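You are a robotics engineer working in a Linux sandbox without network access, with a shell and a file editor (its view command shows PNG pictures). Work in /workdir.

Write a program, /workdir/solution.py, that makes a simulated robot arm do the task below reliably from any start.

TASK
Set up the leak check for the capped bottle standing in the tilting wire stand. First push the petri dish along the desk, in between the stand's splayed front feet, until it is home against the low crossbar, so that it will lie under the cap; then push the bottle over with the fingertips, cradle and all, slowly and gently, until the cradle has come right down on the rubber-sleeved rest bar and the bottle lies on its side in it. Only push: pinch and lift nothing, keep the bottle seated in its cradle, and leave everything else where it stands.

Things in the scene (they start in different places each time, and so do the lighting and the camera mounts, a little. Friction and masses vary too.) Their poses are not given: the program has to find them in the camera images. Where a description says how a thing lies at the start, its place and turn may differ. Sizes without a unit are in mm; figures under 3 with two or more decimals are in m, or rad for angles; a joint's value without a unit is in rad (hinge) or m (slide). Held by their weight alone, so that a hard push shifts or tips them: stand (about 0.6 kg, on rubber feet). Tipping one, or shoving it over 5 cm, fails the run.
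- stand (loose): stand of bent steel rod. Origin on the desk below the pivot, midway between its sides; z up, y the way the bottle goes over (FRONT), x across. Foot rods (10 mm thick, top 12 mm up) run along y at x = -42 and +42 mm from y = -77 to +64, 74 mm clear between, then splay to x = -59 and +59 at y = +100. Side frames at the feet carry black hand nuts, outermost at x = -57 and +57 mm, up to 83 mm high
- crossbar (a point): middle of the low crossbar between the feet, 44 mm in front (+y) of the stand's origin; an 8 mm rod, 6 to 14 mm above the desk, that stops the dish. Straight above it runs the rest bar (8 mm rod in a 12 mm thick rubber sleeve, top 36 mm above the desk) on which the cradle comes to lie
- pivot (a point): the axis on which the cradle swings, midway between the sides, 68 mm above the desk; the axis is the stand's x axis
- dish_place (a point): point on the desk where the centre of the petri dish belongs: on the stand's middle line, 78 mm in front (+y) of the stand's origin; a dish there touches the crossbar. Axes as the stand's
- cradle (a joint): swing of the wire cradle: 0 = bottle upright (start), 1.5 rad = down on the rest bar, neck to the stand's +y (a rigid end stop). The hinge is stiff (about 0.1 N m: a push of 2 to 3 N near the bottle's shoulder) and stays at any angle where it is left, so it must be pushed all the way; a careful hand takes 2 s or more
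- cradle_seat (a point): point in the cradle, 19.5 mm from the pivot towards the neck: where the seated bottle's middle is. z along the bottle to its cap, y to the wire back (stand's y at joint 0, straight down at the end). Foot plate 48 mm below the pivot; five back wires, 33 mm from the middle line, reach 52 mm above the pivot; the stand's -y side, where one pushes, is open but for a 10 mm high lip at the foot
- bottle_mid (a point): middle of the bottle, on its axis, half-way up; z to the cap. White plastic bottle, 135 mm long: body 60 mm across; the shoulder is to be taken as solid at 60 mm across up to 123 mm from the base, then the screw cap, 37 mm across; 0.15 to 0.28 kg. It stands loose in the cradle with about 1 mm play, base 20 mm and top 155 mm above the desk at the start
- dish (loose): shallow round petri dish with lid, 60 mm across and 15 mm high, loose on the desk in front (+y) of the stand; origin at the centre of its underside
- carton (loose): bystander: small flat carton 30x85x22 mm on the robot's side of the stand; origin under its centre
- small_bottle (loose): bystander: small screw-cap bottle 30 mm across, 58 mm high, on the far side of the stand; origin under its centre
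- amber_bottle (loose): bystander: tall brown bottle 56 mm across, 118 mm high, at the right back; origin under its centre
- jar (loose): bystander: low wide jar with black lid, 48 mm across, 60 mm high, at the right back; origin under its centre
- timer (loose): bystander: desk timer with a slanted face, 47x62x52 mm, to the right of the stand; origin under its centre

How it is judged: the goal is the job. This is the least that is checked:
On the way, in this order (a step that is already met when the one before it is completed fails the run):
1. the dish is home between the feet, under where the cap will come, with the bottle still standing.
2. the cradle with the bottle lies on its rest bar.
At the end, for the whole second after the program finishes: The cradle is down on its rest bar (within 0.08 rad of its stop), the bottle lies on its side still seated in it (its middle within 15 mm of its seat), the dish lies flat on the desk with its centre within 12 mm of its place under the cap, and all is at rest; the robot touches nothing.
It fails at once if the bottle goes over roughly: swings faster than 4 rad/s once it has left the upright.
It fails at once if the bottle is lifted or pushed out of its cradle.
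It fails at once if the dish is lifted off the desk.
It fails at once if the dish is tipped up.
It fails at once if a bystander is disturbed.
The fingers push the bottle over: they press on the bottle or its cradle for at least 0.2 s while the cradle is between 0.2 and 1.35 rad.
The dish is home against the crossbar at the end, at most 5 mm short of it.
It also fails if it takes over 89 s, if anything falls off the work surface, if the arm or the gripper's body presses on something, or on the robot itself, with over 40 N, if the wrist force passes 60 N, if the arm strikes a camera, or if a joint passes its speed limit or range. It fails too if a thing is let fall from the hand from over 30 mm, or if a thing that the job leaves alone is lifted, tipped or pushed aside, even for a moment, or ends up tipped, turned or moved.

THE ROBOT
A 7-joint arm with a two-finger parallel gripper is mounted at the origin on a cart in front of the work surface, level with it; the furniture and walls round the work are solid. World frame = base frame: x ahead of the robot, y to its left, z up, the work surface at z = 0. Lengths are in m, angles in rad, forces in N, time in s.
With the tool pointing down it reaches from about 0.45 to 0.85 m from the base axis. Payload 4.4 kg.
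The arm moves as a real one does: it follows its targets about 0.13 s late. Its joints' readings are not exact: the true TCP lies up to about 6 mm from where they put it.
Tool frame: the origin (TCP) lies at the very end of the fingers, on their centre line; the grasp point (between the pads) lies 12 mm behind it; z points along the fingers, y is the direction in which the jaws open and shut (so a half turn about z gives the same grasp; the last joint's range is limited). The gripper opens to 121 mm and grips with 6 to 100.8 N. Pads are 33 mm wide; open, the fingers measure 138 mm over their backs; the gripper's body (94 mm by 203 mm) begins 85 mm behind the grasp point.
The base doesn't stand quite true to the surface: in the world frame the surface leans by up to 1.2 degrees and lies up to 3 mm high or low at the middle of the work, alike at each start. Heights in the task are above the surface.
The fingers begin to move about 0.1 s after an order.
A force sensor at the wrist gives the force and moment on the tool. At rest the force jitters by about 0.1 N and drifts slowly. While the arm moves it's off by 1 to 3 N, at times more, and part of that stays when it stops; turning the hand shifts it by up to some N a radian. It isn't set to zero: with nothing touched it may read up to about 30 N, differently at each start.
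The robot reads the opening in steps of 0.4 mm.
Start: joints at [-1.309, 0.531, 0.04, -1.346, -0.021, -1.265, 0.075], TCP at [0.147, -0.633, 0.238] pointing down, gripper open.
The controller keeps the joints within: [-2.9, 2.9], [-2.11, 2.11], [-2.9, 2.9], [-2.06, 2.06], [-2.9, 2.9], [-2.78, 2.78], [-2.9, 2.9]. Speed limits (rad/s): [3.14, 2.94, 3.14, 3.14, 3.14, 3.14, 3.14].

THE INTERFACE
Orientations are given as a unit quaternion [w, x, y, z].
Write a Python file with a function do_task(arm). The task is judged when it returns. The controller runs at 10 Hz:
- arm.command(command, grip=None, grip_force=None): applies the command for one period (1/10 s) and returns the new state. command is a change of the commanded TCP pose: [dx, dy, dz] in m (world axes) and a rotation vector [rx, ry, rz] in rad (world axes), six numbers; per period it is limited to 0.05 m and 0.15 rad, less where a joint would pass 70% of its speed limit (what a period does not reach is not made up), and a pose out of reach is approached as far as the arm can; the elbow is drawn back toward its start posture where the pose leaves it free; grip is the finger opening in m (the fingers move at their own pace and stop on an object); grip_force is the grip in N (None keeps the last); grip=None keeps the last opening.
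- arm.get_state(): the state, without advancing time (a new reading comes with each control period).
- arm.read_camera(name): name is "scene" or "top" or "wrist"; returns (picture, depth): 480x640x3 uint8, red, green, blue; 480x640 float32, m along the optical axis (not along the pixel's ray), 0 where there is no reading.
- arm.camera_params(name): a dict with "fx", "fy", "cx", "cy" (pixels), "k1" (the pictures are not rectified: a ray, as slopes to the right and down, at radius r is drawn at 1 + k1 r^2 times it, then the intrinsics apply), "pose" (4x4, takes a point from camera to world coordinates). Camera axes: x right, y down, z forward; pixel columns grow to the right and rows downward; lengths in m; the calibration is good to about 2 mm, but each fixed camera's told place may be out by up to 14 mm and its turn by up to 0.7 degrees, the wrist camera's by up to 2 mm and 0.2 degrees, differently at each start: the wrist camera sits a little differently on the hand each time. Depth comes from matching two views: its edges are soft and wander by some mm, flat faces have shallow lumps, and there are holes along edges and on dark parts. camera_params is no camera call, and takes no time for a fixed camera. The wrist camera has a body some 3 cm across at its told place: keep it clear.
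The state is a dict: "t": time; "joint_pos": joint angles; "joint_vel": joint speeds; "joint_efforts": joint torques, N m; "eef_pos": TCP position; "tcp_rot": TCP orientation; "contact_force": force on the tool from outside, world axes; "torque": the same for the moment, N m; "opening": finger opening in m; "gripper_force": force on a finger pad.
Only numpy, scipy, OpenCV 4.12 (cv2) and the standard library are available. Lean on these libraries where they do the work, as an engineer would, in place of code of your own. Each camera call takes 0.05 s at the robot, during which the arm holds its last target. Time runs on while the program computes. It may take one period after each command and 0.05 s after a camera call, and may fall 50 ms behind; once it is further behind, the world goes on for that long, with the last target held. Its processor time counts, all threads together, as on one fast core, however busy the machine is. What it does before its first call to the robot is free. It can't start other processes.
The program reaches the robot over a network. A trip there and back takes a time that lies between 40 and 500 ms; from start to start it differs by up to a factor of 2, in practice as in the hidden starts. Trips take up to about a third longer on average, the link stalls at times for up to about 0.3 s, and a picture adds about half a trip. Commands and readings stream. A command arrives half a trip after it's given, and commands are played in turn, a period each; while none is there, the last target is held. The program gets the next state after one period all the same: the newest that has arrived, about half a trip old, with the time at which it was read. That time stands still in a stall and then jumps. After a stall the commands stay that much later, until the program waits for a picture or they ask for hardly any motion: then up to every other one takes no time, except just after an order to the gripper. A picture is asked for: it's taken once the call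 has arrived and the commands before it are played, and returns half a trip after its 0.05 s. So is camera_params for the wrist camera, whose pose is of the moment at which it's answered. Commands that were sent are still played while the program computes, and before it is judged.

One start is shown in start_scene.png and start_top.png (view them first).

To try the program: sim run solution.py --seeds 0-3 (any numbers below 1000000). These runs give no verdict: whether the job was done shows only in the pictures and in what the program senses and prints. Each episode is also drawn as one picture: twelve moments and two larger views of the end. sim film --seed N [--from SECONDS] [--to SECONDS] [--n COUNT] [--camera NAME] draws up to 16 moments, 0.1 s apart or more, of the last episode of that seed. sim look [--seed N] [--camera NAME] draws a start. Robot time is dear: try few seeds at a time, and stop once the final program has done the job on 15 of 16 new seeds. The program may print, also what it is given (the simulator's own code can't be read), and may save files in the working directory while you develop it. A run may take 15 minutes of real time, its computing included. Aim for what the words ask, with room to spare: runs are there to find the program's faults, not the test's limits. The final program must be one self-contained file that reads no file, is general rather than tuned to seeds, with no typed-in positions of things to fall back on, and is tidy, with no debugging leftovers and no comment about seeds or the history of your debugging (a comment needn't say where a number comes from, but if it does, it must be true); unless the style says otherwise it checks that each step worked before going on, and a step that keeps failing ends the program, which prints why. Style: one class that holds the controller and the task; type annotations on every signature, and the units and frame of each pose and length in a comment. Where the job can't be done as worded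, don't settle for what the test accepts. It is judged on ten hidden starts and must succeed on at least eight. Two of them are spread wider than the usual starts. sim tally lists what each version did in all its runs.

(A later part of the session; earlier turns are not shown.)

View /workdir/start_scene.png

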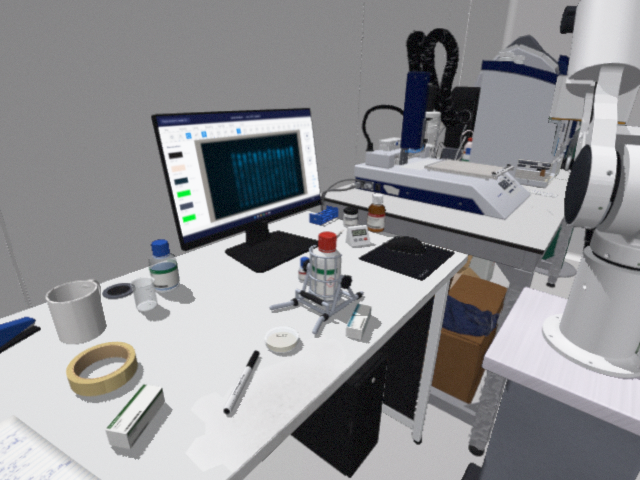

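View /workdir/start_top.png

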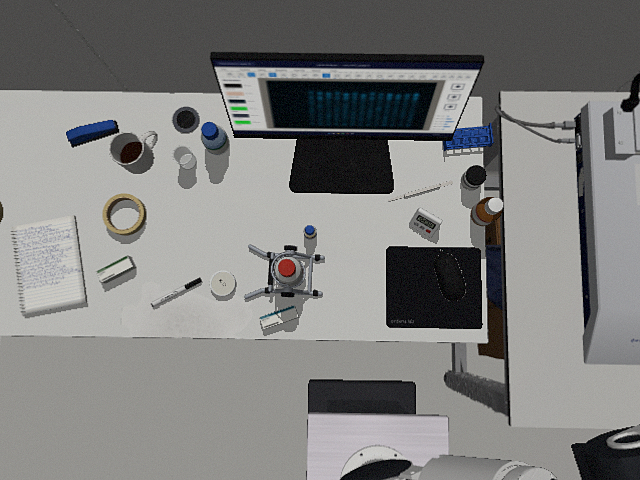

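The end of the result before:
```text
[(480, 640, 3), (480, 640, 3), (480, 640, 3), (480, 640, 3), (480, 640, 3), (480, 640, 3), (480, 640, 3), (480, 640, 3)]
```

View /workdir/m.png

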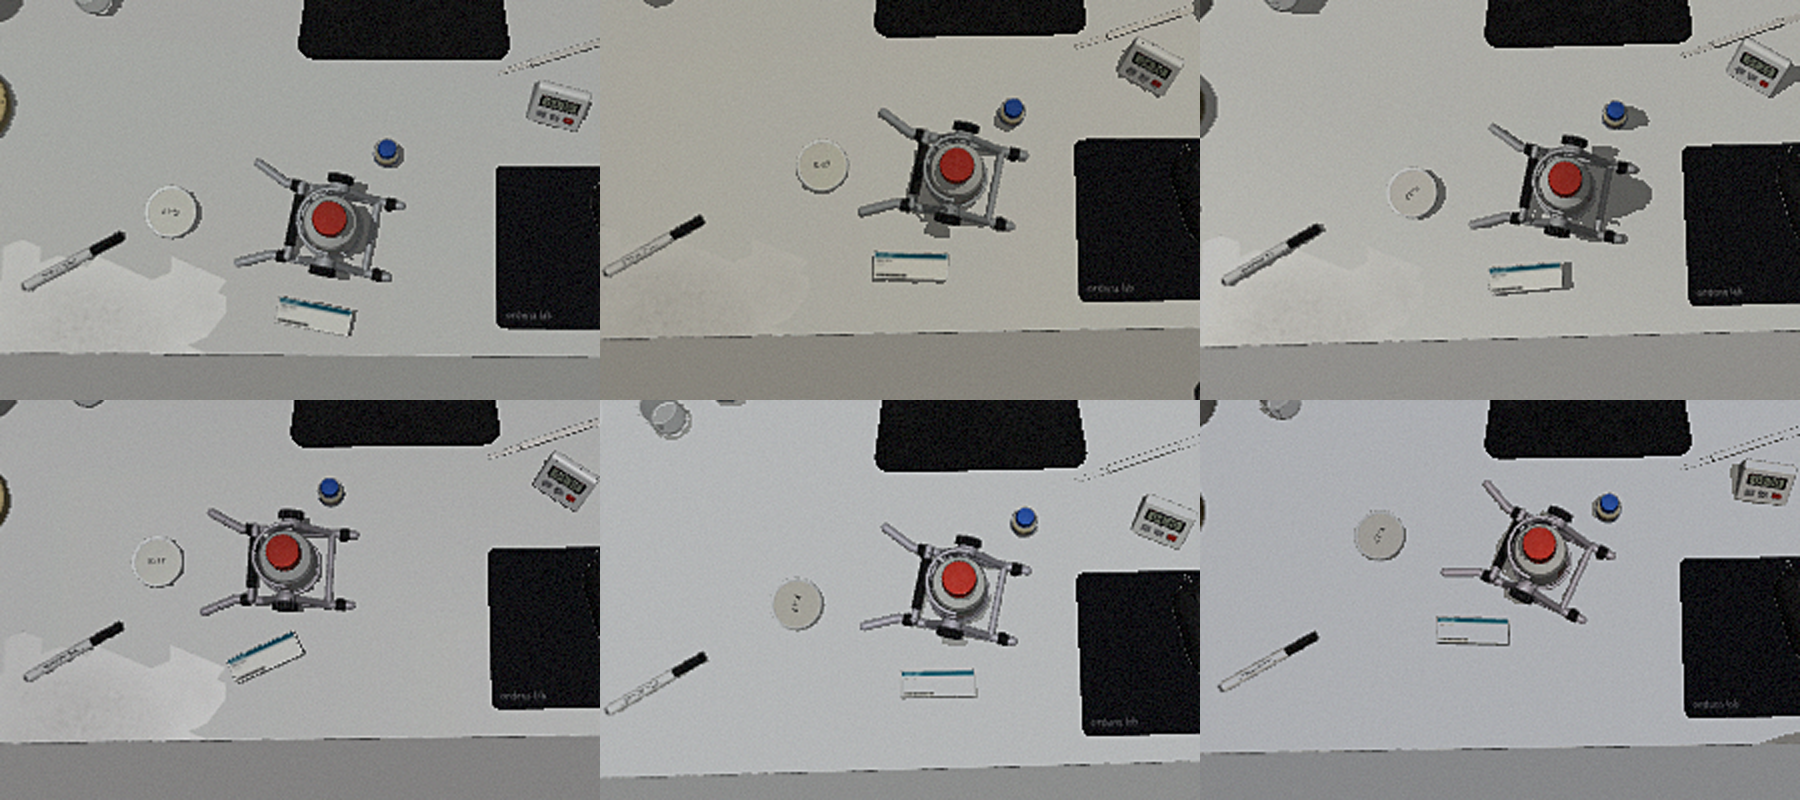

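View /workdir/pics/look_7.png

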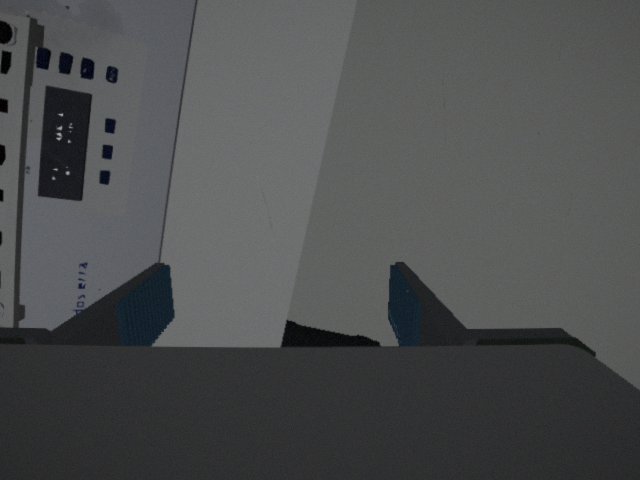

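```bash
cd /workdir; mkdir -p data; cat > probe0.py <<'E'
import numpy as np, pickle, time
def do_task(arm):
    s=arm.get_state(); print(s)
    d={'s':s}
    for n in ('top','scene','wrist'):
        d[n]=arm.read_camera(n)+(arm.camera_params(n),)
        print(n,d[n][2], arm.get_state()['t'])
    pickle.dump(d,open('data/p0.pkl','wb'))
E
sim run probe0.py --seeds 0; ls data
```

```text
seed 0: ran (2.22 s)
  peaks (forces smoothed over 0.04 s; joint_speed as a share of its limit): {'wrist_N': 0.03, 'joint_speed': 0.0}
  printed:
    {'t': 0.0, 'joint_pos': array([-1.30873973,  0.53187019,  0.0404179 , -1.34647342, -0.02127642,
           -1.26508365,  0.07545616]), 'joint_vel': array([-7.40253350e-04, -2.56579957e-04, -7.37000685e-04, -6.24046402e-05,
            8.05599404e-04,  1.68190324e-03, -3.30624606e-04]), 'joint_efforts': array([ 3.24710434e-01, -4.65879440e+01, -1.96446588e+00,  1.67472551e+01,
           -1.00920815e+00, -2.33773589e-03,  2.17748861e-02]), 'eef_pos': array([ 0.14679248, -0.63281375,  0.23778047]), 'tcp_rot': array([-4.84127741e-04,  7.82913017e-01, -6.22130773e-01, -5.24075475e-04]), 'contact_force': array([ 2.63678035,  4.9560273 , -8.29420952]), 'torque': array([ 0.1713807 , -0.01196113,  0.04444286]), 'gripper_force': 0.0, 'opening': 0.12094600000000001}
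    top {'fx': 591.9354826272425, 'fy': 591.9354826272425, 'cx': 323.42074001289853, 'cy': 239.58386518013612, 'k1': 0.01594047689887285, 'pose': array([[-0.00304188, -0.9896544 ,  0.14343961,  0.37155109],
           [-0.99998025,  0.00222139, -0.00587989,  0.13919142],
           [ 0.00550042, -0.14345466, -0.9896416 ,  1.38259688],
           [ 0.        ,  0.        ,  0.        ,  1.        ]])} 0.1833
    scene {'fx': 367.3067172842725, 'fy': 367.3067172842725, 'cx': 320.89655927993357, 'cy': 239.69867069818994, 'k1': -0.029461807355288156, 'pose': array([[-0.82022805, -0.20426627,  0.53432316,  0.06589298],
           [-0.57178681,  0.32036826, -0.7552642 ,  0.73833212],
           [-0.01690518, -0.92500782, -0.3795718 ,  0.39821422],
           [ 0.        ,  0.        ,  0.        ,  1.        ]])} 0.425
    wrist {'fx': 400.2944669807472, 'fy': 400.2944669807472, 'cx': 317.7520346891091, 'cy': 241.43344781320852, 'k1': -0.05494941611818965, 'pose': array([[-9.74231698e-01, -2.18843528e-01, -5.45903722e-02,
             1.43323924e-01],
           [-2.25548588e-01,  9.45968201e-01,  2.32963510e-01,
            -7.13714344e-01],
           [ 6.58199687e-04,  2.39273218e-01, -9.70952056e-01,
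             4.50204297e-01],
           [ 0.00000000e+00,  0.00000000e+00,  0.00000000e+00,
             1.00000000e+00]])} 0.8333
1 run
p0.pkl
```

```bash
cd /workdir; cat > u.py <<'E'
import numpy as np,cv2,pickle
from scipy.spatial.transform import Rotation as R
np.set_printoptions(precision=4,suppress=True,linewidth=150)
def cloud(dep,p):
    v,u=np.mgrid[:480,:640]
    x=(u-p['cx'])/p['fx'];y=(v-p['cy'])/p['fy'];a,b=x.copy(),y.copy()
    for _ in range(8):
        f=1+p['k1']*(a*a+b*b);a,b=x/f,y/f
    P=np.stack([a*dep,b*dep,dep],-1)@p['pose'][:3,:3].T+p['pose'][:3,3]
    P[dep<=0]=np.nan
    return P
def col(z,lo,hi):
    c=cv2.applyColorMap(np.clip(np.nan_to_num((z-lo)/(hi-lo))*255,0,255).astype(np.uint8),cv2.COLORMAP_TURBO);c[np.isnan(z)]=0
    return c
E
python3 -c "
from u import *
d=pickle.load(open('data/p0.pkl','rb'))
s=d['s'];Rt=R.from_quat(np.roll(s['tcp_rot'],-1)).as_matrix();print(Rt)
T=d['wrist'][2]['pose'];print(Rt.T@T[:3,:3],Rt.T@(T[:3,3]-s['eef_pos']))
im,dep,p=d['top'];P=cloud(dep,p)
print(P[279,304],P[275,226],P[60,350],P[130,350])
a=np.hstack([im[...,::-1],col(P[...,2],-.02,.5)])
b=np.hstack([cv2.resize(x[200:350,180:380],(640,480),interpolation=0) for x in (im[...,::-1],col(P[...,2],-.02,.06))])
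im,dep,p=d['wrist'];P=(cloud(dep,p)-s['eef_pos'])@Rt
c=np.hstack([im[...,::-1],col(P[...,2],-.15,.05)])
cv2.imwrite('m.png',np.vstack([a,b,c]))
"
```

View /workdir/m.png

```text
[[ 0.2259 -0.9741 -0.0002]
 [-0.9741 -0.2259  0.0014]
 [-0.0014 -0.0001 -1.    ]]
[[-0.0004 -0.9713 -0.2379]
 [ 1.     -0.0005  0.0007]
 [-0.0008 -0.2379  0.9713]] [ 0.0777  0.0216 -0.2125]
[0.4666 0.1723 0.1594] [0.4874 0.3561 0.0175] [nan nan nan] [0.7914 0.0734 0.1442]
```

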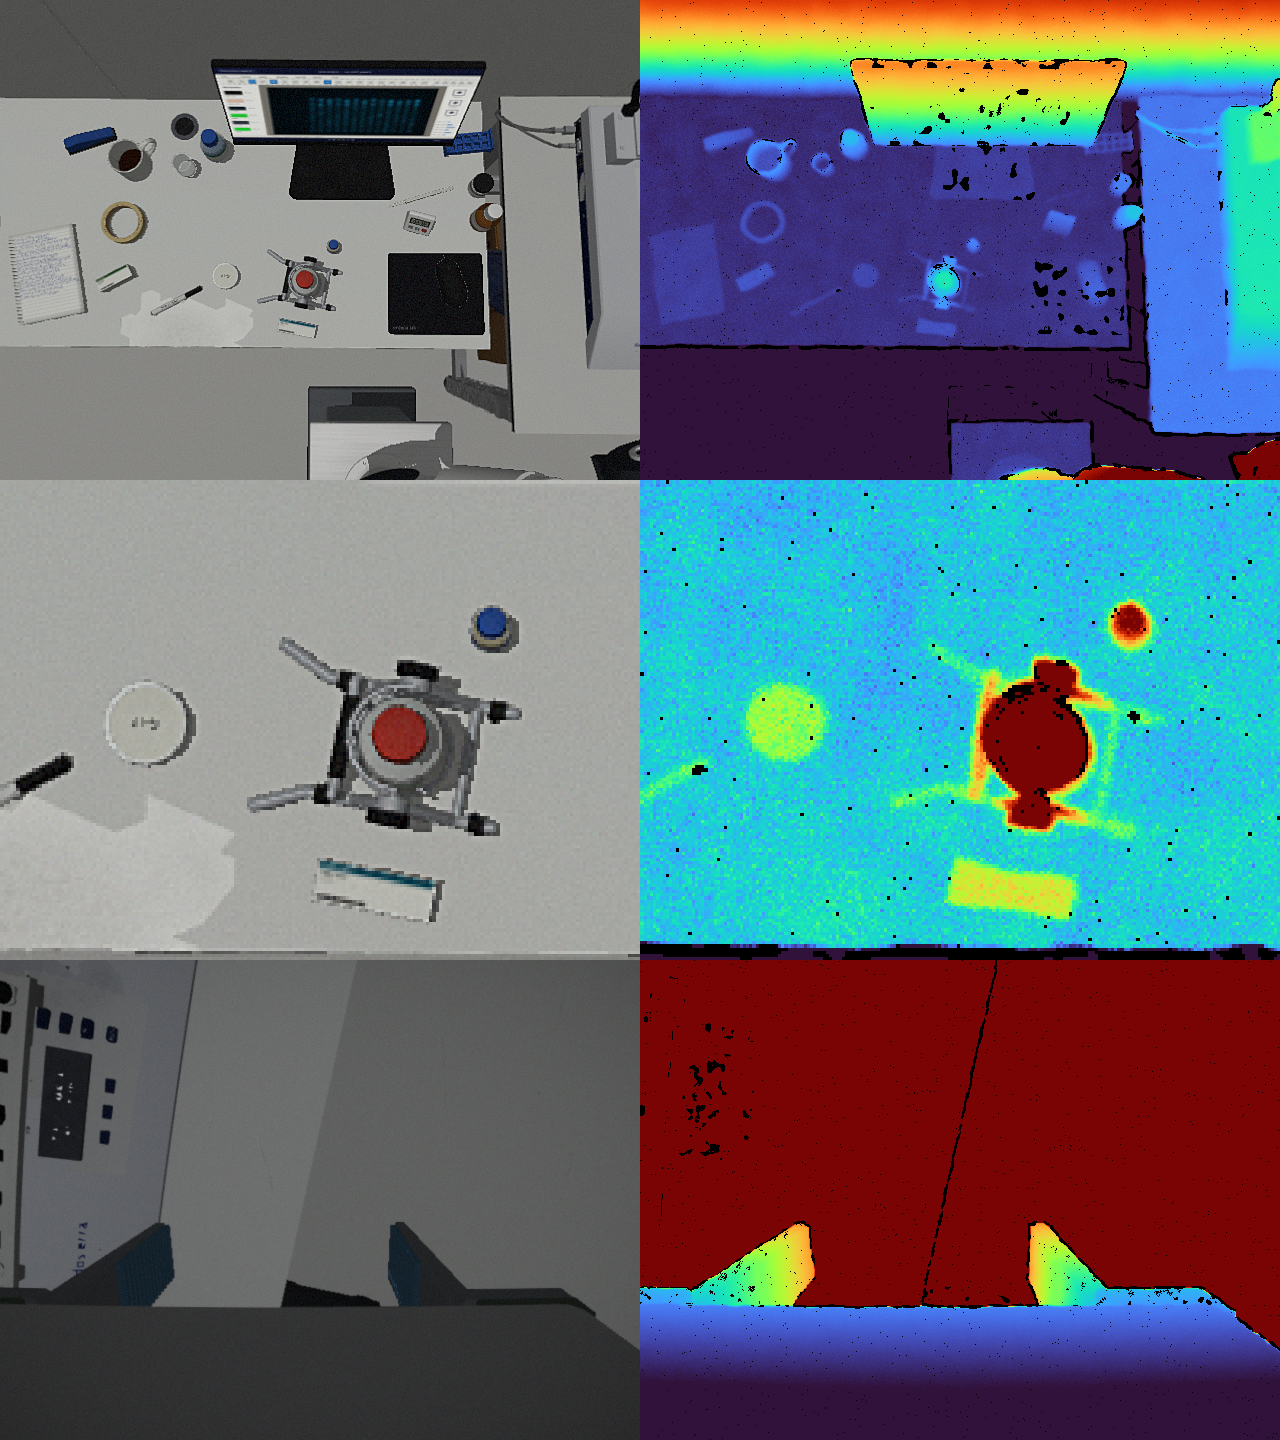

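```bash
cd /workdir; python3 -c "
from u import *
d=pickle.load(open('data/p0.pkl','rb'))
H=np.full((200,300),np.nan)
for n in ('top','scene','wrist'):
    im,dep,p=d[n];P=cloud(dep,p).reshape(-1,3);P=P[np.isfinite(P[:,0])]
    i=((1.2-P[:,0])/.007).astype(int);j=((1-P[:,1])/.007).astype(int);k=(i>=0)&(i<200)&(j>=0)&(j<300)
    np.fmax.at(H,(i[k],j[k]),P[k,2])
c=cv2.resize(col(H,0,.5),None,fx=4,fy=4,interpolation=0)
for r in (.45,.55,.65): cv2.circle(c,(int(1/.007*4),int(1.2/.007*4)),int(r/.007*4),(255,255,255))
cv2.imwrite('m.png',c)
im,dep,p=d['wrist'];s=d['s'];Rt=R.from_quat(np.roll(s['tcp_rot'],-1)).as_matrix();P=((cloud(dep,p)-s['eef_pos'])@Rt).reshape(-1,3)
for z in np.arange(-.1,.01,.005):
  for sg in (1,-1):
    k=(abs(P[:,2]-z)<.0025)&(P[:,1]*sg>.03)&(abs(P[:,1])<.12)
    if k.sum()>3: print(round(z,3),sg,k.sum(),np.percentile(P[k,0],[2,50,98])*1e3,np.percentile(P[k,1],[2,98])*1e3)
"
```

View /workdir/m.png

```text
-0.1 1 321 [16.0809 22.0566 22.7082] [ 44.9884 100.302 ]
-0.1 -1 212 [15.7422 21.2745 22.3754] [-78.1471 -37.1116]
-0.095 1 107 [13.691  15.1622 20.6113] [ 40.7893 108.4523]
-0.095 -1 122 [12.931  14.7857 19.5124] [-75.7429 -51.9461]
-0.09 1 156 [10.5641 14.9035 18.265 ] [52.4976 87.0063]
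-0.09 -1 233 [10.7706 14.6282 17.0558] [-84.3712 -57.2456]
-0.085 1 227 [ 8.4469 14.8983 15.9473] [ 60.1955 102.8433]
-0.085 -1 281 [ 8.2851 14.2035 15.2619] [-73.5045 -60.2828]
-0.08 1 240 [ 5.6214 14.5982 15.5973] [ 59.6771 107.9225]
-0.08 -1 313 [ 5.297  13.1093 15.2589] [-82.3955 -57.4752]
-0.075 1 234 [ 3.0979 14.1331 15.4866] [59.1737 82.4655]
-0.075 -1 338 [ 2.5089 10.8479 15.3708] [-83.9897 -50.8059]
-0.07 1 220 [ 1.567  14.2552 15.7005] [63.4711 73.4365]
-0.07 -1 300 [ 0.3872  9.8069 15.2292] [-74.7288 -60.8248]
-0.065 1 223 [-2.2825 12.0249 15.4796] [59.0466 73.5657]
-0.065 -1 346 [-2.3467  9.4993 15.0975] [-76.916  -61.7267]
-0.06 1 560 [-3.8969  6.6363 15.1323] [61.0229 71.9284]
-0.06 -1 620 [-4.2728  6.7768 15.2187] [-70.1775 -59.0754]
-0.055 1 241 [-6.1088 12.0696 15.2308] [60.9171 71.2241]
-0.055 -1 378 [-6.5955  7.6114 15.3397] [-78.2223 -58.8447]
-0.05 1 240 [-8.3878 11.7446 15.2787] [60.9873 72.3588]
-0.05 -1 363 [-9.332   6.5683 15.2043] [-68.7975 -58.9494]
-0.045 1 231 [-11.114    8.756   15.2651] [60.8751 74.7201]
-0.045 -1 380 [-12.1596   4.9861  15.1065] [-68.6721 -59.0266]
-0.04 1 229 [-13.1323   7.7474  15.2033] [60.8065 73.7384]
-0.04 -1 355 [-14.5651   3.8645  15.1473] [-76.3627 -59.1029]
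-0.035 1 217 [-14.1449   7.5689  15.205 ] [60.6424 70.2055]
-0.035 -1 345 [-15.8016   2.6203  15.1711] [-71.487 -59.16 ]
-0.03 1 188 [-15.6242   7.9221  15.1655] [60.4481 69.5005]
-0.03 -1 284 [-15.3179   2.5405  14.9847] [-76.6953 -59.2577]
-0.025 1 189 [-15.0079   8.3006  15.3981] [60.5325 70.7125]
-0.025 -1 294 [-15.9734   2.0822  14.6096] [-67.5268 -59.2237]
-0.02 1 161 [-16.9312   6.7984  15.4008] [60.5768 69.147 ]
-0.02 -1 272 [-17.214    2.0312  14.6036] [-67.8825 -58.9535]
-0.015 1 150 [-25.0039   5.7085  15.271 ] [60.6316 71.321 ]
-0.015 -1 276 [-18.6993   2.1775  14.575 ] [-68.3579 -59.1273]
-0.01 1 114 [-23.0568   6.497   15.2235] [60.9049 68.5152]
-0.01 -1 230 [-16.1554   1.4983  14.8326] [-72.9561 -58.9798]
-0.005 1 41 [-27.3623   8.7914  14.975 ] [61.2349 77.654 ]
-0.005 -1 76 [-29.7366  -1.4643  14.6523] [-75.3666 -59.2257]
0.0 1 19 [-19.8575   2.5497  13.6802] [61.988  87.3035]
0.0 -1 20 [-25.8061  -1.2155  12.2572] [-70.9017 -61.0865]
0.005 1 10 [-36.7916  -6.5787  12.1818] [63.3441 81.4336]
0.005 -1 16 [-32.4196  -6.1998  10.7623] [-74.0692 -62.6621]
```

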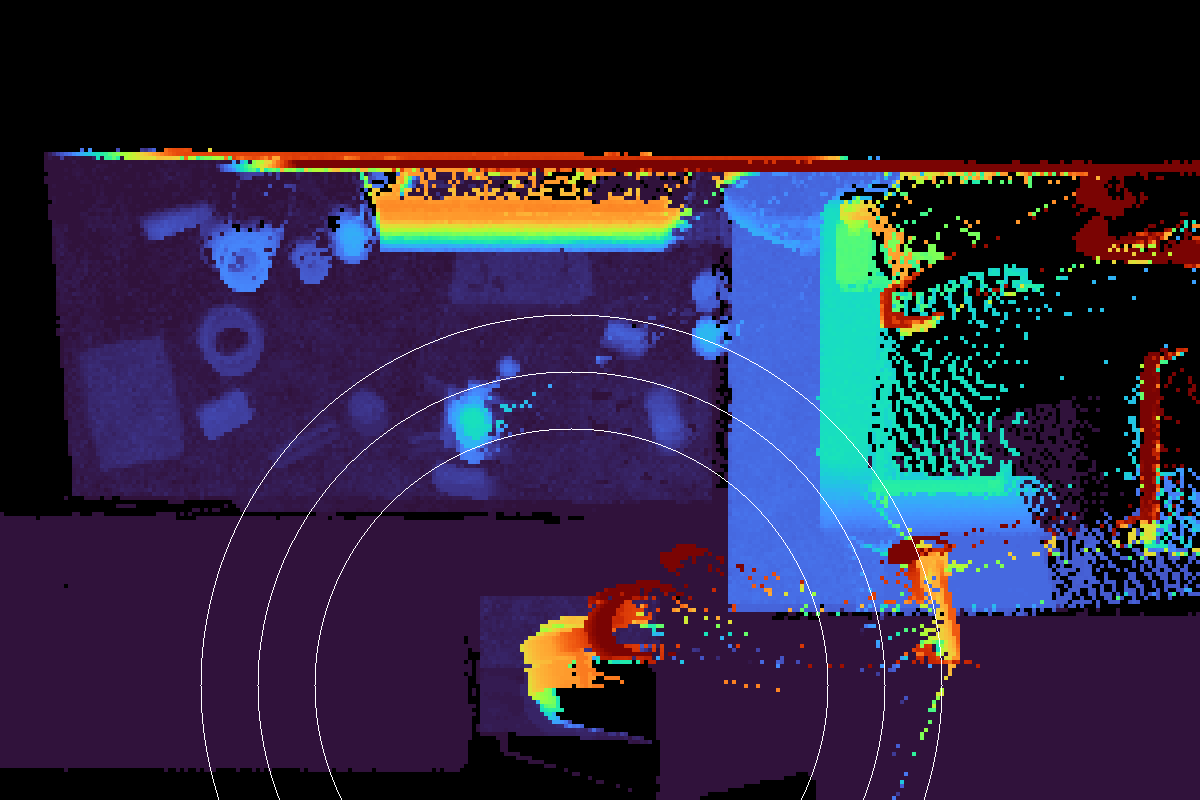

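```bash
cd /workdir; cat > probe1.py <<'E'
import numpy as np, pickle, time, cv2
from scipy.spatial.transform import Rotation as R
np.set_printoptions(precision=4,suppress=True,linewidth=150)
def cloud(dep,p):
    v,u=np.mgrid[:480,:640]
    x=(u-p['cx'])/p['fx'];y=(v-p['cy'])/p['fy'];a,b=x.copy(),y.copy()
    for _ in range(3):
        f=1+p['k1']*(a*a+b*b);a,b=x/f,y/f
    return np.stack([a*dep,b*dep,dep],-1)@p['pose'][:3,:3].T+p['pose'][:3,3]
def down(h): return R.from_euler('z',h)*R.from_euler('x',np.pi)
def do_task(arm):
    d={'log':[],'views':[]}
    for n in ('top','scene'): d[n]=arm.read_camera(n)+(arm.camera_params(n),)
    im,dep,p=d['top'];P=cloud(dep,p);f=im.astype(float)
    k=(f[...,0]>1.8*f[...,1])&(f[...,0]>80)&(abs(P[...,2]-.155)<.025)
    cap=np.median(P[k],0);print(cap,k.sum())
    s=arm.get_state();T={'p':s['eef_pos'].copy(),'r':R.from_quat(np.roll(s['tcp_rot'],-1))}
    def step(p,r,g=None):
        s=arm.command(np.r_[p-T['p'],(r*T['r'].inv()).as_rotvec()],grip=g);T['p']=p;T['r']=r;d['log'].append((p,r.as_quat(),s));return s
    def go(p,h,n,polar=False,g=None):
        p0=T['p'];h0=np.arctan2(*T['r'].as_matrix()[1::-1,0]);p=np.array(p)
        for i in range(1,n+1):
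            a=i/n;a=a*a*(3-2*a);q=p0+a*(p-p0)
            if polar:
                r=np.hypot(*p0[:2])*(1-a)+np.hypot(*p[:2])*a;z=np.arctan2(p0[1],p0[0])*(1-a)+np.arctan2(p[1],p[0])*a
                q[:2]=r*np.cos(z),r*np.sin(z)
            step(q,down(h0+a*(h-h0)),g)
    def look():
        for _ in range(6): step(T['p'],T['r'])
        v=arm.read_camera('wrist')+(arm.camera_params('wrist'),);s=step(T['p'],T['r'])
        d['views'].append(v+(s,));print(round(s['t'],2),T['p'],(s['eef_pos']-T['p'])*1e3,(R.from_quat(np.roll(s['tcp_rot'],-1))*T['r'].inv()).as_rotvec(),s['joint_pos'],s['contact_force'])
    go([T['p'][0]*.85,T['p'][1]*.85,.3],-1.34,10)
    h=1.35;y=np.array([np.cos(h),np.sin(h),0]);o=cap*[1,1,0]
    go(o+.03*y+[0,0,.3],h,45,True)
    go(o+.03*y+[0,0,.2],h,10);look()
    go(o+.14*y+[0,0,.2],h,10);
    go(o+.14*y+[0,0,.07],h,12);look()
    go(o+.14*y+[0,0,.07],h,12,g=0.);look()
    go(o+.14*y+[0,0,.2],h,10)
    go(o-.07*y+[0,0,.2],h,15);look()
    go(o-.07*y+[0,0,.13],h,10);look()
    pickle.dump(d,open('data/p1_%d.pkl'%(cap[0]*1e4),'wb'))
E
sim run probe1.py --seeds 0,5; ls data
```

```text
seed 0: ran (20.97 s)
  peaks (forces smoothed over 0.04 s; joint_speed as a share of its limit): {'wrist_N': 1.14, 'joint_speed': 0.14}
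  printed:
    [0.4671 0.1724 0.1558] 216
    8.05 [0.4736 0.2017 0.2   ] [ 0.0743 -0.2412  0.6608] [ 0.0015 -0.0004  0.0003] [ 0.3371  0.3009  0.1782 -1.8113 -0.0599 -1.0337 -0.8122] [ 2.0279  3.2543 -8.5439]
    11.37 [0.4977 0.309  0.07  ] [ 0.2225 -0.224   0.7347] [ 0.0017 -0.0007  0.0001] [ 0.5842  0.5834  0.0517 -1.74   -0.0377 -0.8176 -0.6971] [ 1.4862  3.0803 -8.3104]
    13.66 [0.4977 0.309  0.07  ] [ 0.0978 -0.3529  0.7132] [ 0.0014 -0.0003  0.0001] [ 0.6129  0.5912  0.0095 -1.7292 -0.0059 -0.8201 -0.7252] [ 1.8651  3.0779 -8.3088]
    17.33 [0.4517 0.1041 0.2   ] [ 0.0355 -0.3065  0.6583] [ 0.0015 -0.0002  0.0001] [ 0.4004  0.2647 -0.1152 -1.8765  0.0374 -1.0017 -1.081 ] [ 1.832   3.1593 -8.4968]
    19.52 [0.4517 0.1041 0.13  ] [ 0.1767 -0.3348  0.7943] [ 0.0015 -0.0005  0.0001] [ 0.3965  0.3543 -0.1146 -1.966   0.0559 -0.8233 -1.099 ] [ 1.7198  3.1041 -8.2054]
seed 5: ran (21.72 s)
  peaks (forces smoothed over 0.04 s; joint_speed as a share of its limit): {'wrist_N': 1.48, 'joint_speed': 0.14}
  printed:
    [0.5327 0.1467 0.1442] 198
    8.46 [0.5393 0.176  0.2   ] [-0.0214 -0.2262  0.7069] [ 0.0014 -0.0004  0.0002] [ 0.2394  0.3873  0.1971 -1.6799 -0.0826 -1.0817 -0.8892] [ 1.2693 -6.7216 -1.3816]
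    11.93 [0.5634 0.2833 0.07  ] [ 0.0921 -0.2802  0.7196] [ 0.0015 -0.0006 -0.    ] [ 0.4784  0.6449  0.073  -1.6147 -0.0556 -0.8827 -0.778 ] [ 1.2824 -6.774  -1.1405]
    14.33 [0.5634 0.2833 0.07  ] [ 0.0423 -0.3383  0.7148] [ 0.0013 -0.0004 -0.    ] [ 0.5029  0.6516  0.035  -1.6048 -0.0263 -0.8846 -0.8026] [ 1.3216 -6.8372 -1.02  ]
    18.06 [0.5174 0.0784 0.2   ] [-0.0034 -0.092   0.7162] [ 0.0015 -0.0005  0.0004] [ 0.27    0.3562 -0.064  -1.7396  0.0273 -1.0459 -1.154 ] [ 1.385  -6.597  -1.2465]
    20.27 [0.5174 0.0784 0.13  ] [ 0.0425 -0.3369  0.7417] [ 0.0013 -0.0004 -0.    ] [ 0.271   0.4363 -0.0672 -1.8254  0.0383 -0.8805 -1.1643] [ 1.4338 -6.9565 -1.0496]
seed 0 drawn, picture: /workdir/pics/film_3_0.png
seed 5 drawn, picture: /workdir/pics/film_3_5.png
2 run
p0.pkl
p1_4670.pkl
p1_5326.pkl
```

```bash
cd /workdir; python3 -c "
from u import *
d=pickle.load(open('data/p1_4670.pkl','rb'))
rows=[]
for im,dep,p,s in [d['views'][i] for i in (0,1,2,3)]:
    P=cloud(dep,p);rows.append(np.hstack([im[...,::-1],col(P[...,2],-.01,.05)]))
    Rt=R.from_quat(np.roll(s['tcp_rot'],-1)).as_matrix();T=p['pose'];print(Rt.T@(T[:3,3]-s['eef_pos']))
cv2.imwrite('m.png',np.vstack(rows))
"
```

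View /workdir/m.png

View /workdir/pics/film_3_0.png

```text
[ 0.0777  0.0216 -0.2126]
[ 0.0777  0.0216 -0.2125]
[ 0.0777  0.0216 -0.2125]
[ 0.0778  0.0216 -0.2126]
```

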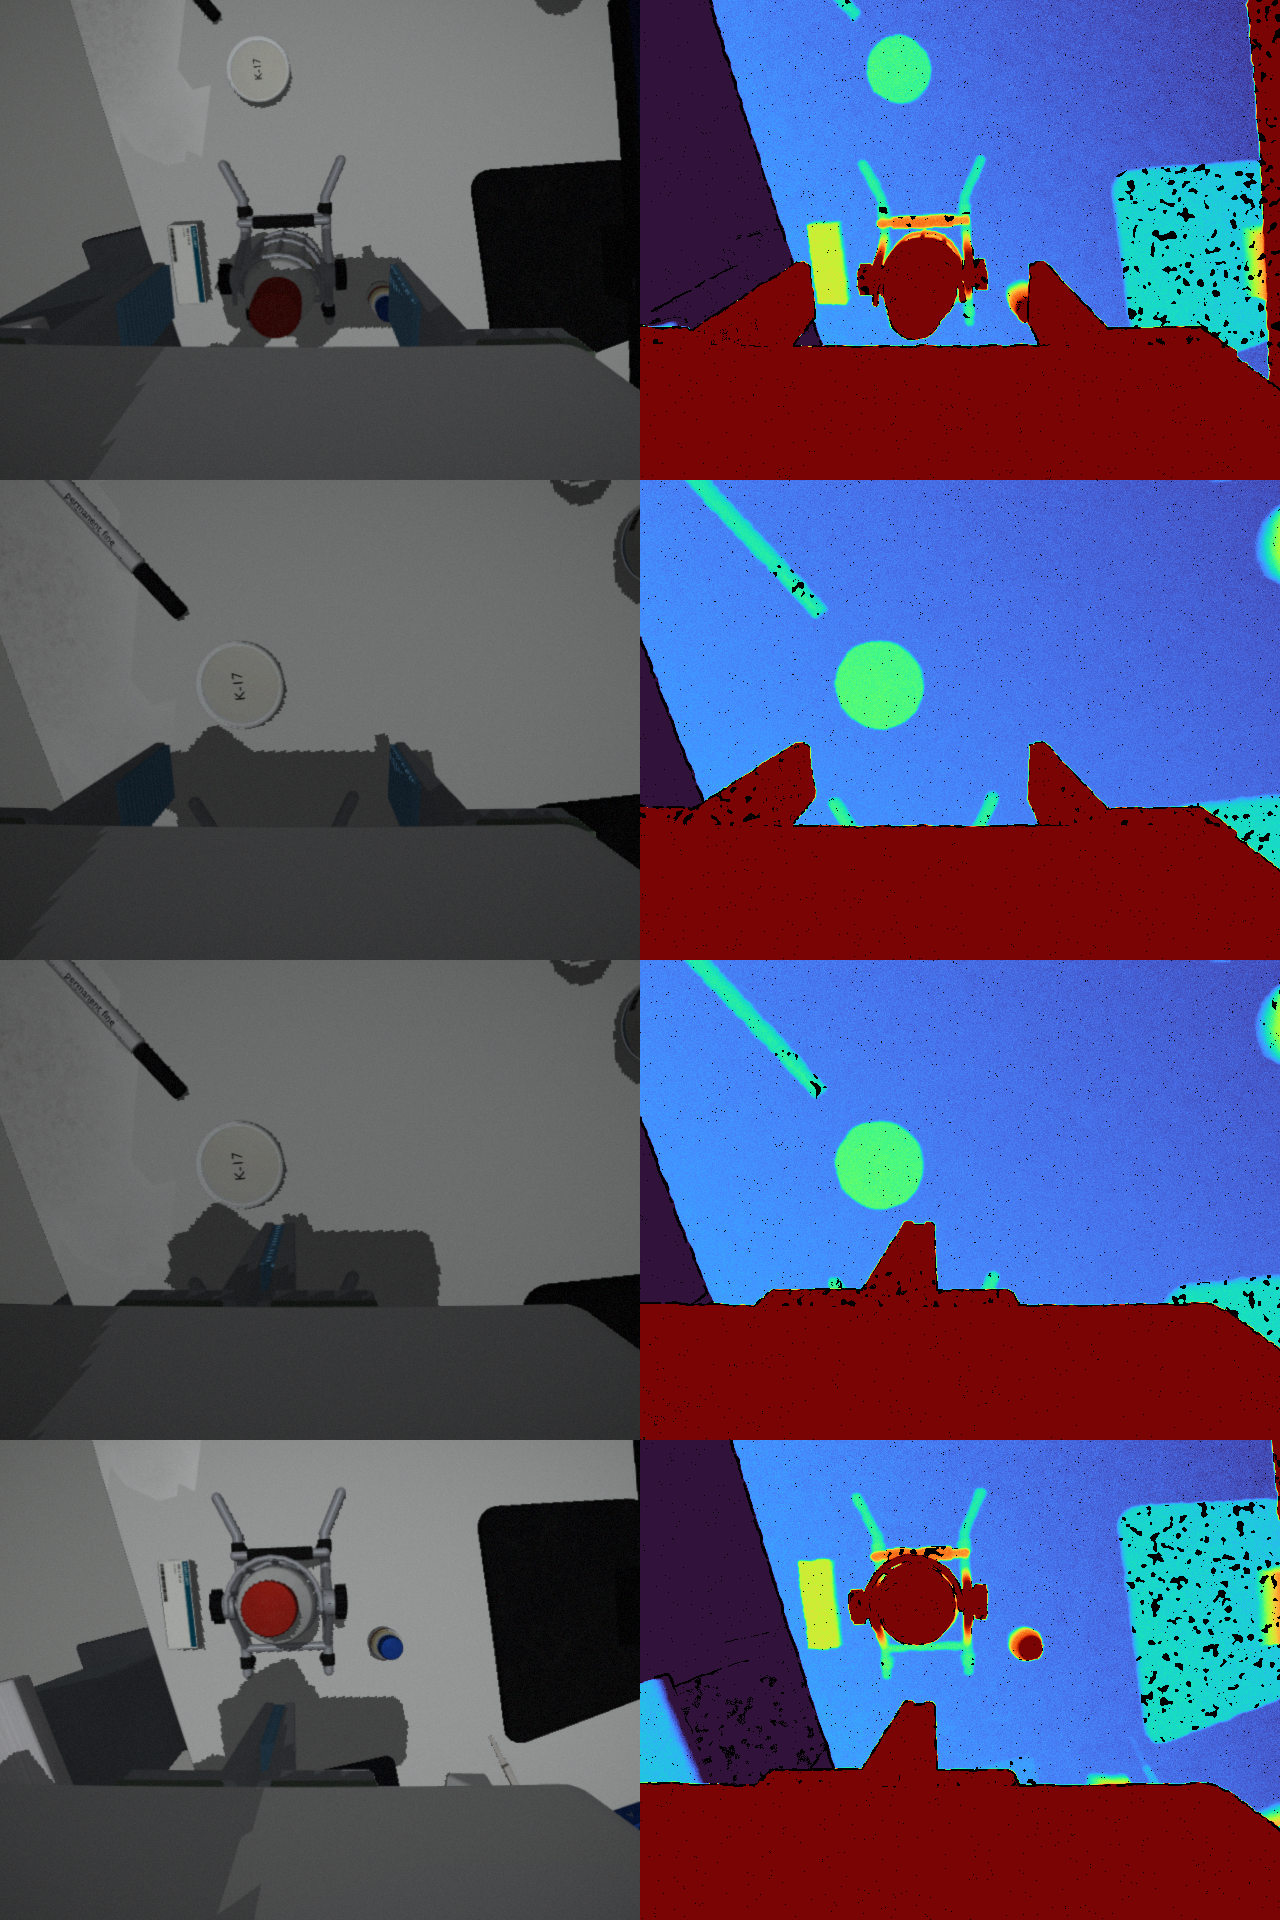

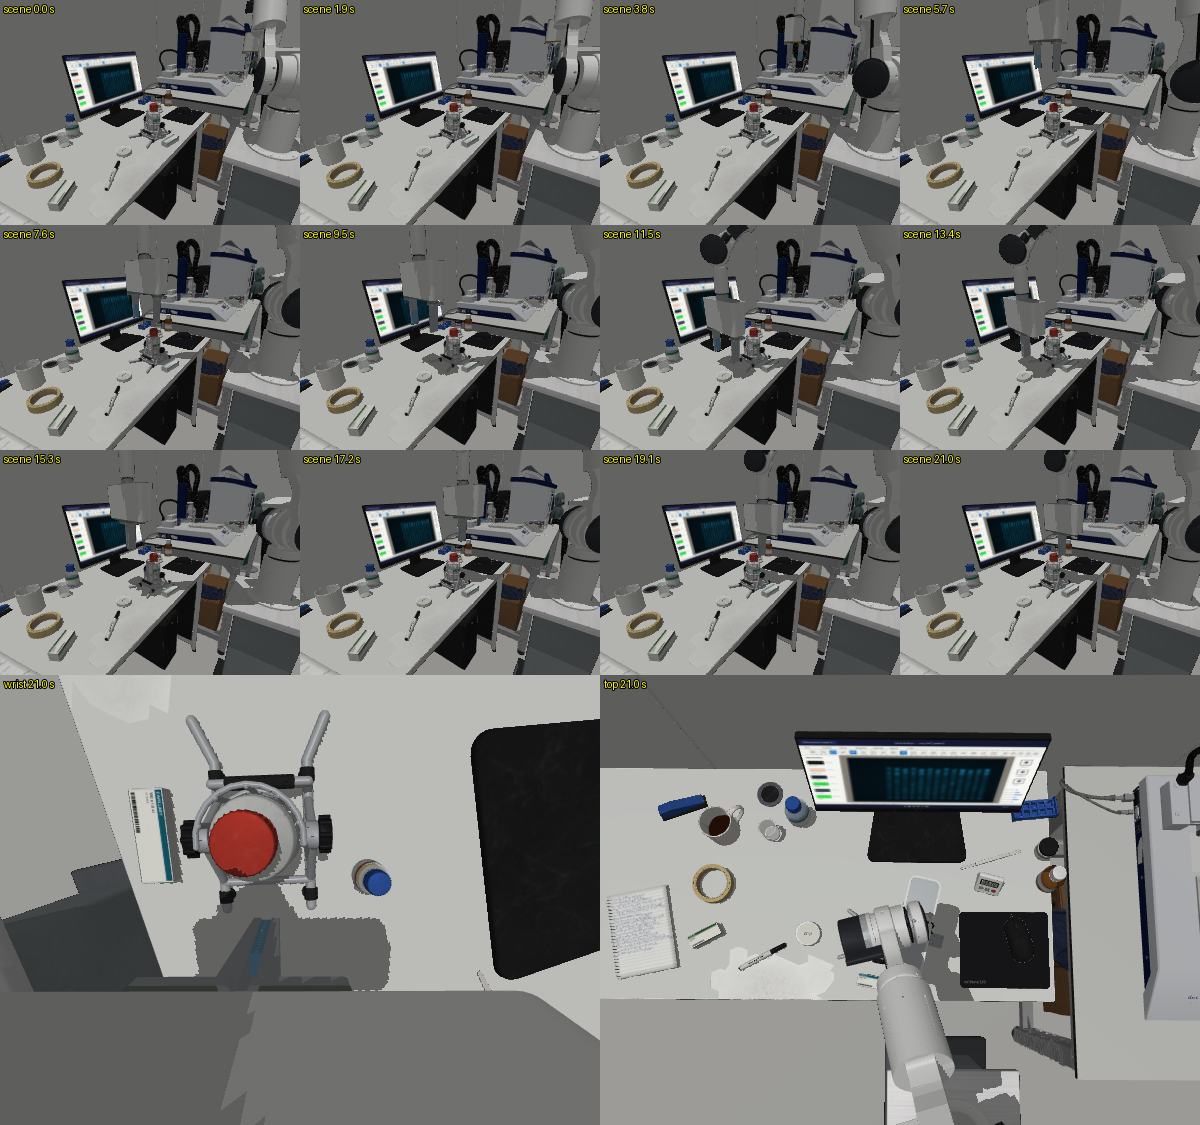

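```bash
cd /workdir; for s in $(seq 6 29); do sim look --seed $s --camera top; done >/dev/null; python3 -c "
from u import *
im=[cv2.imread(f'pics/look_{i}.png') for i in range(9,33)]
c=[cv2.resize(i[190:360,140:380],None,fx=1.3,fy=1.3,interpolation=cv2.INTER_CUBIC) for i in im]
cv2.imwrite('m.png',np.vstack([np.hstack(c[i:i+6]) for i in range(0,24,6)]))
for f in ('4670','5326'):
  d=pickle.load(open(f'data/p1_{f}.pkl','rb'))
  for im,dep,p,s in d['views']:
    P=cloud(dep,p).reshape(-1,3);P=P[np.isfinite(P[:,0])];Q=P[np.hypot(P[:,0]-.5,P[:,1]-.28)<.15];k=abs(Q[:,2])<.012
    for t in (.004,.002,.001,.001):
      A=np.c_[Q[:,:2]-[.5,.28],np.ones(len(Q))];c=np.linalg.lstsq(A[k],Q[k,2],rcond=None)[0];r=Q[:,2]-A@c;k=abs(r)<t
    h=P[:,2]-np.c_[P[:,:2]-[.5,.28],np.ones(len(P))]@c
    f=im.reshape(-1,3)[dep.ravel()>0].astype(float);kk=(abs(h-.155)<.004)&(f[:,0]>1.8*f[:,1])
    Rt=R.from_quat(np.roll(s['tcp_rot'],-1)).as_matrix();F=(P-s['eef_pos'])@Rt;kf=(abs(F[:,2]+.03)<.02)&(F[:,0]>.012)&(F[:,0]<.02)&(abs(F[:,1])<.008)
    print(c*1e3,r[k].std()*1e3,kk.sum(),P[kk].mean(0)*1e3 if kk.any() else '',np.median(h[kk]) if kk.any() else '',np.median(F[kf],0)*1e3 if kf.any() else '')
  for p,q,s in d['log'][55:130:2]: print(round(s['t'],2),(s['eef_pos']-p)*1e3,s['contact_force'])
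"
```

View /workdir/m.png

```text
[-14.7854  -6.7047  -1.2715] 0.5237977641828304 1883 [457.5326 167.4566 155.2247] 0.1552458569283374 
[-13.0142  -8.7884  -0.1181] 0.5017237193315338 0   
[-13.0645  -8.478    0.0036] 0.5007731383937496 0   [ 14.4373  -0.3395 -32.7256]
[-14.5351  -5.194   -1.0197] 0.5263342837205227 2311 [456.1269 166.8137 155.3409] 0.15519639584180644 [ 14.4985  -0.2    -33.0043]
[-14.3464  -5.5059  -0.9367] 0.5190675410288343 4355 [456.6831 167.0239 155.5007] 0.155260269291893 [ 14.4786  -0.3582 -33.0738]
6.03 [ 1.5019 -4.7663  3.6339] [ 1.707   3.4011 -8.1903]
6.22 [ 0.2115 -0.788  21.8655] [ 1.7006  2.5959 -7.8527]
6.43 [ 0.9968 -0.4317 37.7259] [ 1.1337  2.9794 -8.0667]
6.62 [ 0.0982 -0.1337 41.2993] [ 1.2388  3.1306 -7.9763]
6.84 [-0.1966 -0.1519 28.5535] [ 2.2877  2.6304 -7.9064]
7.03 [-0.343  -0.415   9.9688] [ 1.8088  2.5733 -8.8242]
7.22 [ 0.0775 -0.6965  1.0235] [ 2.1518  3.4357 -8.4398]
7.43 [-0.2436 -0.6875  0.7899] [ 1.8294  3.0972 -8.3131]
8.05 [ 0.0743 -0.2412  0.6608] [ 2.0279  3.2543 -8.5439]
8.25 [ -2.324  -11.4806   0.7729] [ 1.8774  2.7619 -8.2871]
8.45 [ -6.4766 -32.4156   1.0094] [ 0.8452  2.0682 -8.0088]
8.63 [ -9.5973 -43.6377   0.8235] [ 1.857   1.3496 -9.29  ]
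8.86 [ -7.7269 -36.724    0.5371] [ 1.0782  2.9205 -9.6087]
9.05 [ -4.3382 -19.7488   0.388 ] [ 1.0238  2.6747 -7.9566]
9.26 [-0.9606 -1.4818  9.8869] [ 1.7755  3.7982 -8.0226]
9.45 [ 0.7368 -0.4908 30.1388] [ 1.9445  3.1632 -6.9564]
9.64 [ 0.6236 -0.6409 42.4538] [ 3.0835  1.8905 -7.2949]
9.85 [ 0.1739 -0.643  42.7524] [ 1.53    3.0468 -7.5944]
10.05 [-0.0231 -0.7274 34.9529] [ 1.6286  4.214  -8.7788]
10.22 [-0.2357 -0.8647 20.2292] [ 0.4826  3.7616 -8.4047]
10.44 [-0.2455 -0.6475  2.8793] [ 1.4819  3.7416 -8.8782]
10.66 [-0.179  -0.5922  0.921 ] [ 1.9815  2.8823 -8.1175]
10.83 [-0.1597 -0.6001  0.9373] [ 1.6362  2.998  -8.2151]
11.45 [ 0.1678 -0.2183  0.7247] [ 1.4978  3.13   -8.4107]
11.66 [ 0.2728 -0.3059  0.691 ] [ 1.644   2.9989 -8.157 ]
11.86 [ 0.2032 -0.2773  0.7032] [ 1.643   3.1596 -8.1726]
12.03 [ 0.129  -0.314   0.7292] [ 1.7904  2.9757 -8.4476]
12.25 [ 0.1204 -0.3256  0.6903] [ 1.8313  3.1697 -8.3941]
12.47 [ 0.1545 -0.3751  0.7601] [ 1.716   3.2537 -8.3571]
12.66 [ 0.0703 -0.3975  0.7306] [ 1.9393  3.2279 -8.1952]
12.86 [ 0.0938 -0.373   0.704 ] [ 1.7562  3.1305 -8.4225]
13.06 [ 0.0793 -0.3781  0.6864] [ 1.8075  3.1067 -8.4622]
13.66 [ 0.0978 -0.3529  0.7132] [ 1.8651  3.0779 -8.3088]
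13.85 [  0.1112  -0.2978 -12.7546] [ 1.7798  3.2493 -8.4431]
14.06 [ -0.6894  -0.9187 -38.2712] [ 1.5952  3.9728 -9.2109]
14.24 [  0.0802  -0.3826 -51.1212] [ 1.5415  2.8918 -9.1076]
14.46 [  0.4871  -0.09   -42.639 ] [ 1.7068  2.8839 -8.6037]
14.66 [  0.6416  -0.0856 -20.9184] [ 1.0359  2.8383 -7.5902]
[-11.3408  -6.4286  -2.4065] 0.5239792157123483 1868 [532.7857 146.7    153.2514] 0.15531461116598566 
[-10.126   -8.2082  -1.5272] 0.5023093291684665 0   
[-10.1184  -8.1887  -1.393 ] 0.5034222654084785 0   [ 17.1935  -0.2539 -32.147 ]
[-10.8042  -4.7775  -1.9737] 0.526064370990001 2318 [530.2424 145.8726 153.5229] 0.15522606598836147 [ 17.2959  -0.3429 -33.1595]
[-11.4266  -5.0885  -2.0996] 0.5191893632934389 4338 [530.6282 145.754  153.5238] 0.15536086365795992 [ 17.1112  -0.2384 -33.9188]
6.33 [ 2.5044 -8.968   3.542 ] [ 0.243  -6.2908 -1.1505]
6.53 [ 0.2593 -1.4074 22.2385] [ 1.7643 -6.5412 -1.2975]
6.72 [ 0.8456 -0.6005 45.2481] [ 1.0743 -6.9789  0.6417]
6.93 [ 0.3047 -0.5956 49.6388] [ 1.2422 -6.4948 -1.7873]
7.12 [ 0.015  -0.5982 41.7527] [ 0.3981 -7.7145 -1.2034]
7.33 [-0.2535 -0.6833 15.7318] [ 0.6333 -6.6215 -1.1823]
7.53 [-0.3137 -0.544   1.9383] [ 1.2262 -6.7373 -1.5979]
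7.72 [-0.6142 -0.623   0.6004] [ 1.1475 -6.9241 -1.5124]
8.46 [-0.0214 -0.2262  0.7069] [ 1.2693 -6.7216 -1.3816]
8.66 [ -2.4712 -11.4079   0.7519] [ 1.1478 -6.5755 -1.2449]
8.82 [ -7.3213 -36.1565   0.9114] [ 1.3065 -7.2462 -0.917 ]
9.05 [-10.2159 -47.2953   0.8966] [ 0.9247 -7.5324 -0.593 ]
9.24 [-10.0897 -45.0425   0.6054] [ 0.7459 -7.0245 -0.2869]
9.45 [ -5.5982 -25.0118   0.3831] [ 0.9884 -6.0042 -1.4111]
9.65 [-2.4212 -8.3318  9.8977] [ 1.6062 -7.3613 -0.6925]
9.85 [-0.0648 -1.0821 33.6748] [ 1.4765 -6.4395 -0.4446]
10.04 [ 0.9068 -0.5997 54.9304] [ 0.9889 -6.9225  0.5771]
10.26 [ 0.2011 -0.5854 58.2458] [ 1.1975 -7.9171 -1.4558]
10.44 [ 0.0003 -0.6126 53.3588] [ 0.4333 -5.7264 -0.6592]
10.66 [-0.3244 -0.7077 29.757 ] [ 1.1757 -6.3557 -1.9525]
10.85 [-0.3276 -0.6454  8.7042] [ 1.3394 -6.7965 -1.7422]
11.05 [-0.1623 -0.4875  0.9601] [ 1.6397 -6.6307 -1.1057]
11.25 [-0.4459 -0.6814  0.9207] [ 1.3017 -6.8489 -1.111 ]
12.04 [ 0.0484 -0.2518  0.6778] [ 1.292  -6.69   -1.2536]
12.23 [ 0.1927 -0.3386  0.7215] [ 1.4488 -6.7026 -1.0576]
12.44 [ 0.1662 -0.2513  0.6845] [ 1.3728 -6.7148 -1.14  ]
12.64 [ 0.0878 -0.2941  0.6941] [ 1.2833 -6.8441 -1.1985]
12.83 [ 0.0374 -0.3119  0.7044] [ 1.3158 -6.8001 -1.1327]
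13.02 [ 0.0597 -0.3473  0.7474] [ 1.2927 -6.8931 -1.1407]
13.23 [ 0.0084 -0.3464  0.7017] [ 1.1001 -6.7962 -1.2215]
13.44 [ 0.0384 -0.3594  0.7312] [ 1.2894 -6.951  -1.1273]
13.63 [ 0.0299 -0.3678  0.7039] [ 1.1358 -6.9342 -1.235 ]
14.33 [ 0.0423 -0.3383  0.7148] [ 1.3216 -6.8372 -1.02  ]
14.53 [  0.0004  -0.3581 -12.8085] [ 1.1859 -6.8926 -1.1388]
14.73 [ -0.7606  -0.796  -41.5929] [ 1.4724 -6.2254 -2.0037]
14.93 [ -0.1691  -0.4977 -56.8116] [ 1.9836 -7.4717 -1.9399]
15.12 [  0.4616  -0.3797 -52.1135] [ 1.1334 -6.5601 -1.4305]
15.26 [  0.6049  -0.5103 -40.1824] [-0.0281 -6.6578 -1.2482]
```

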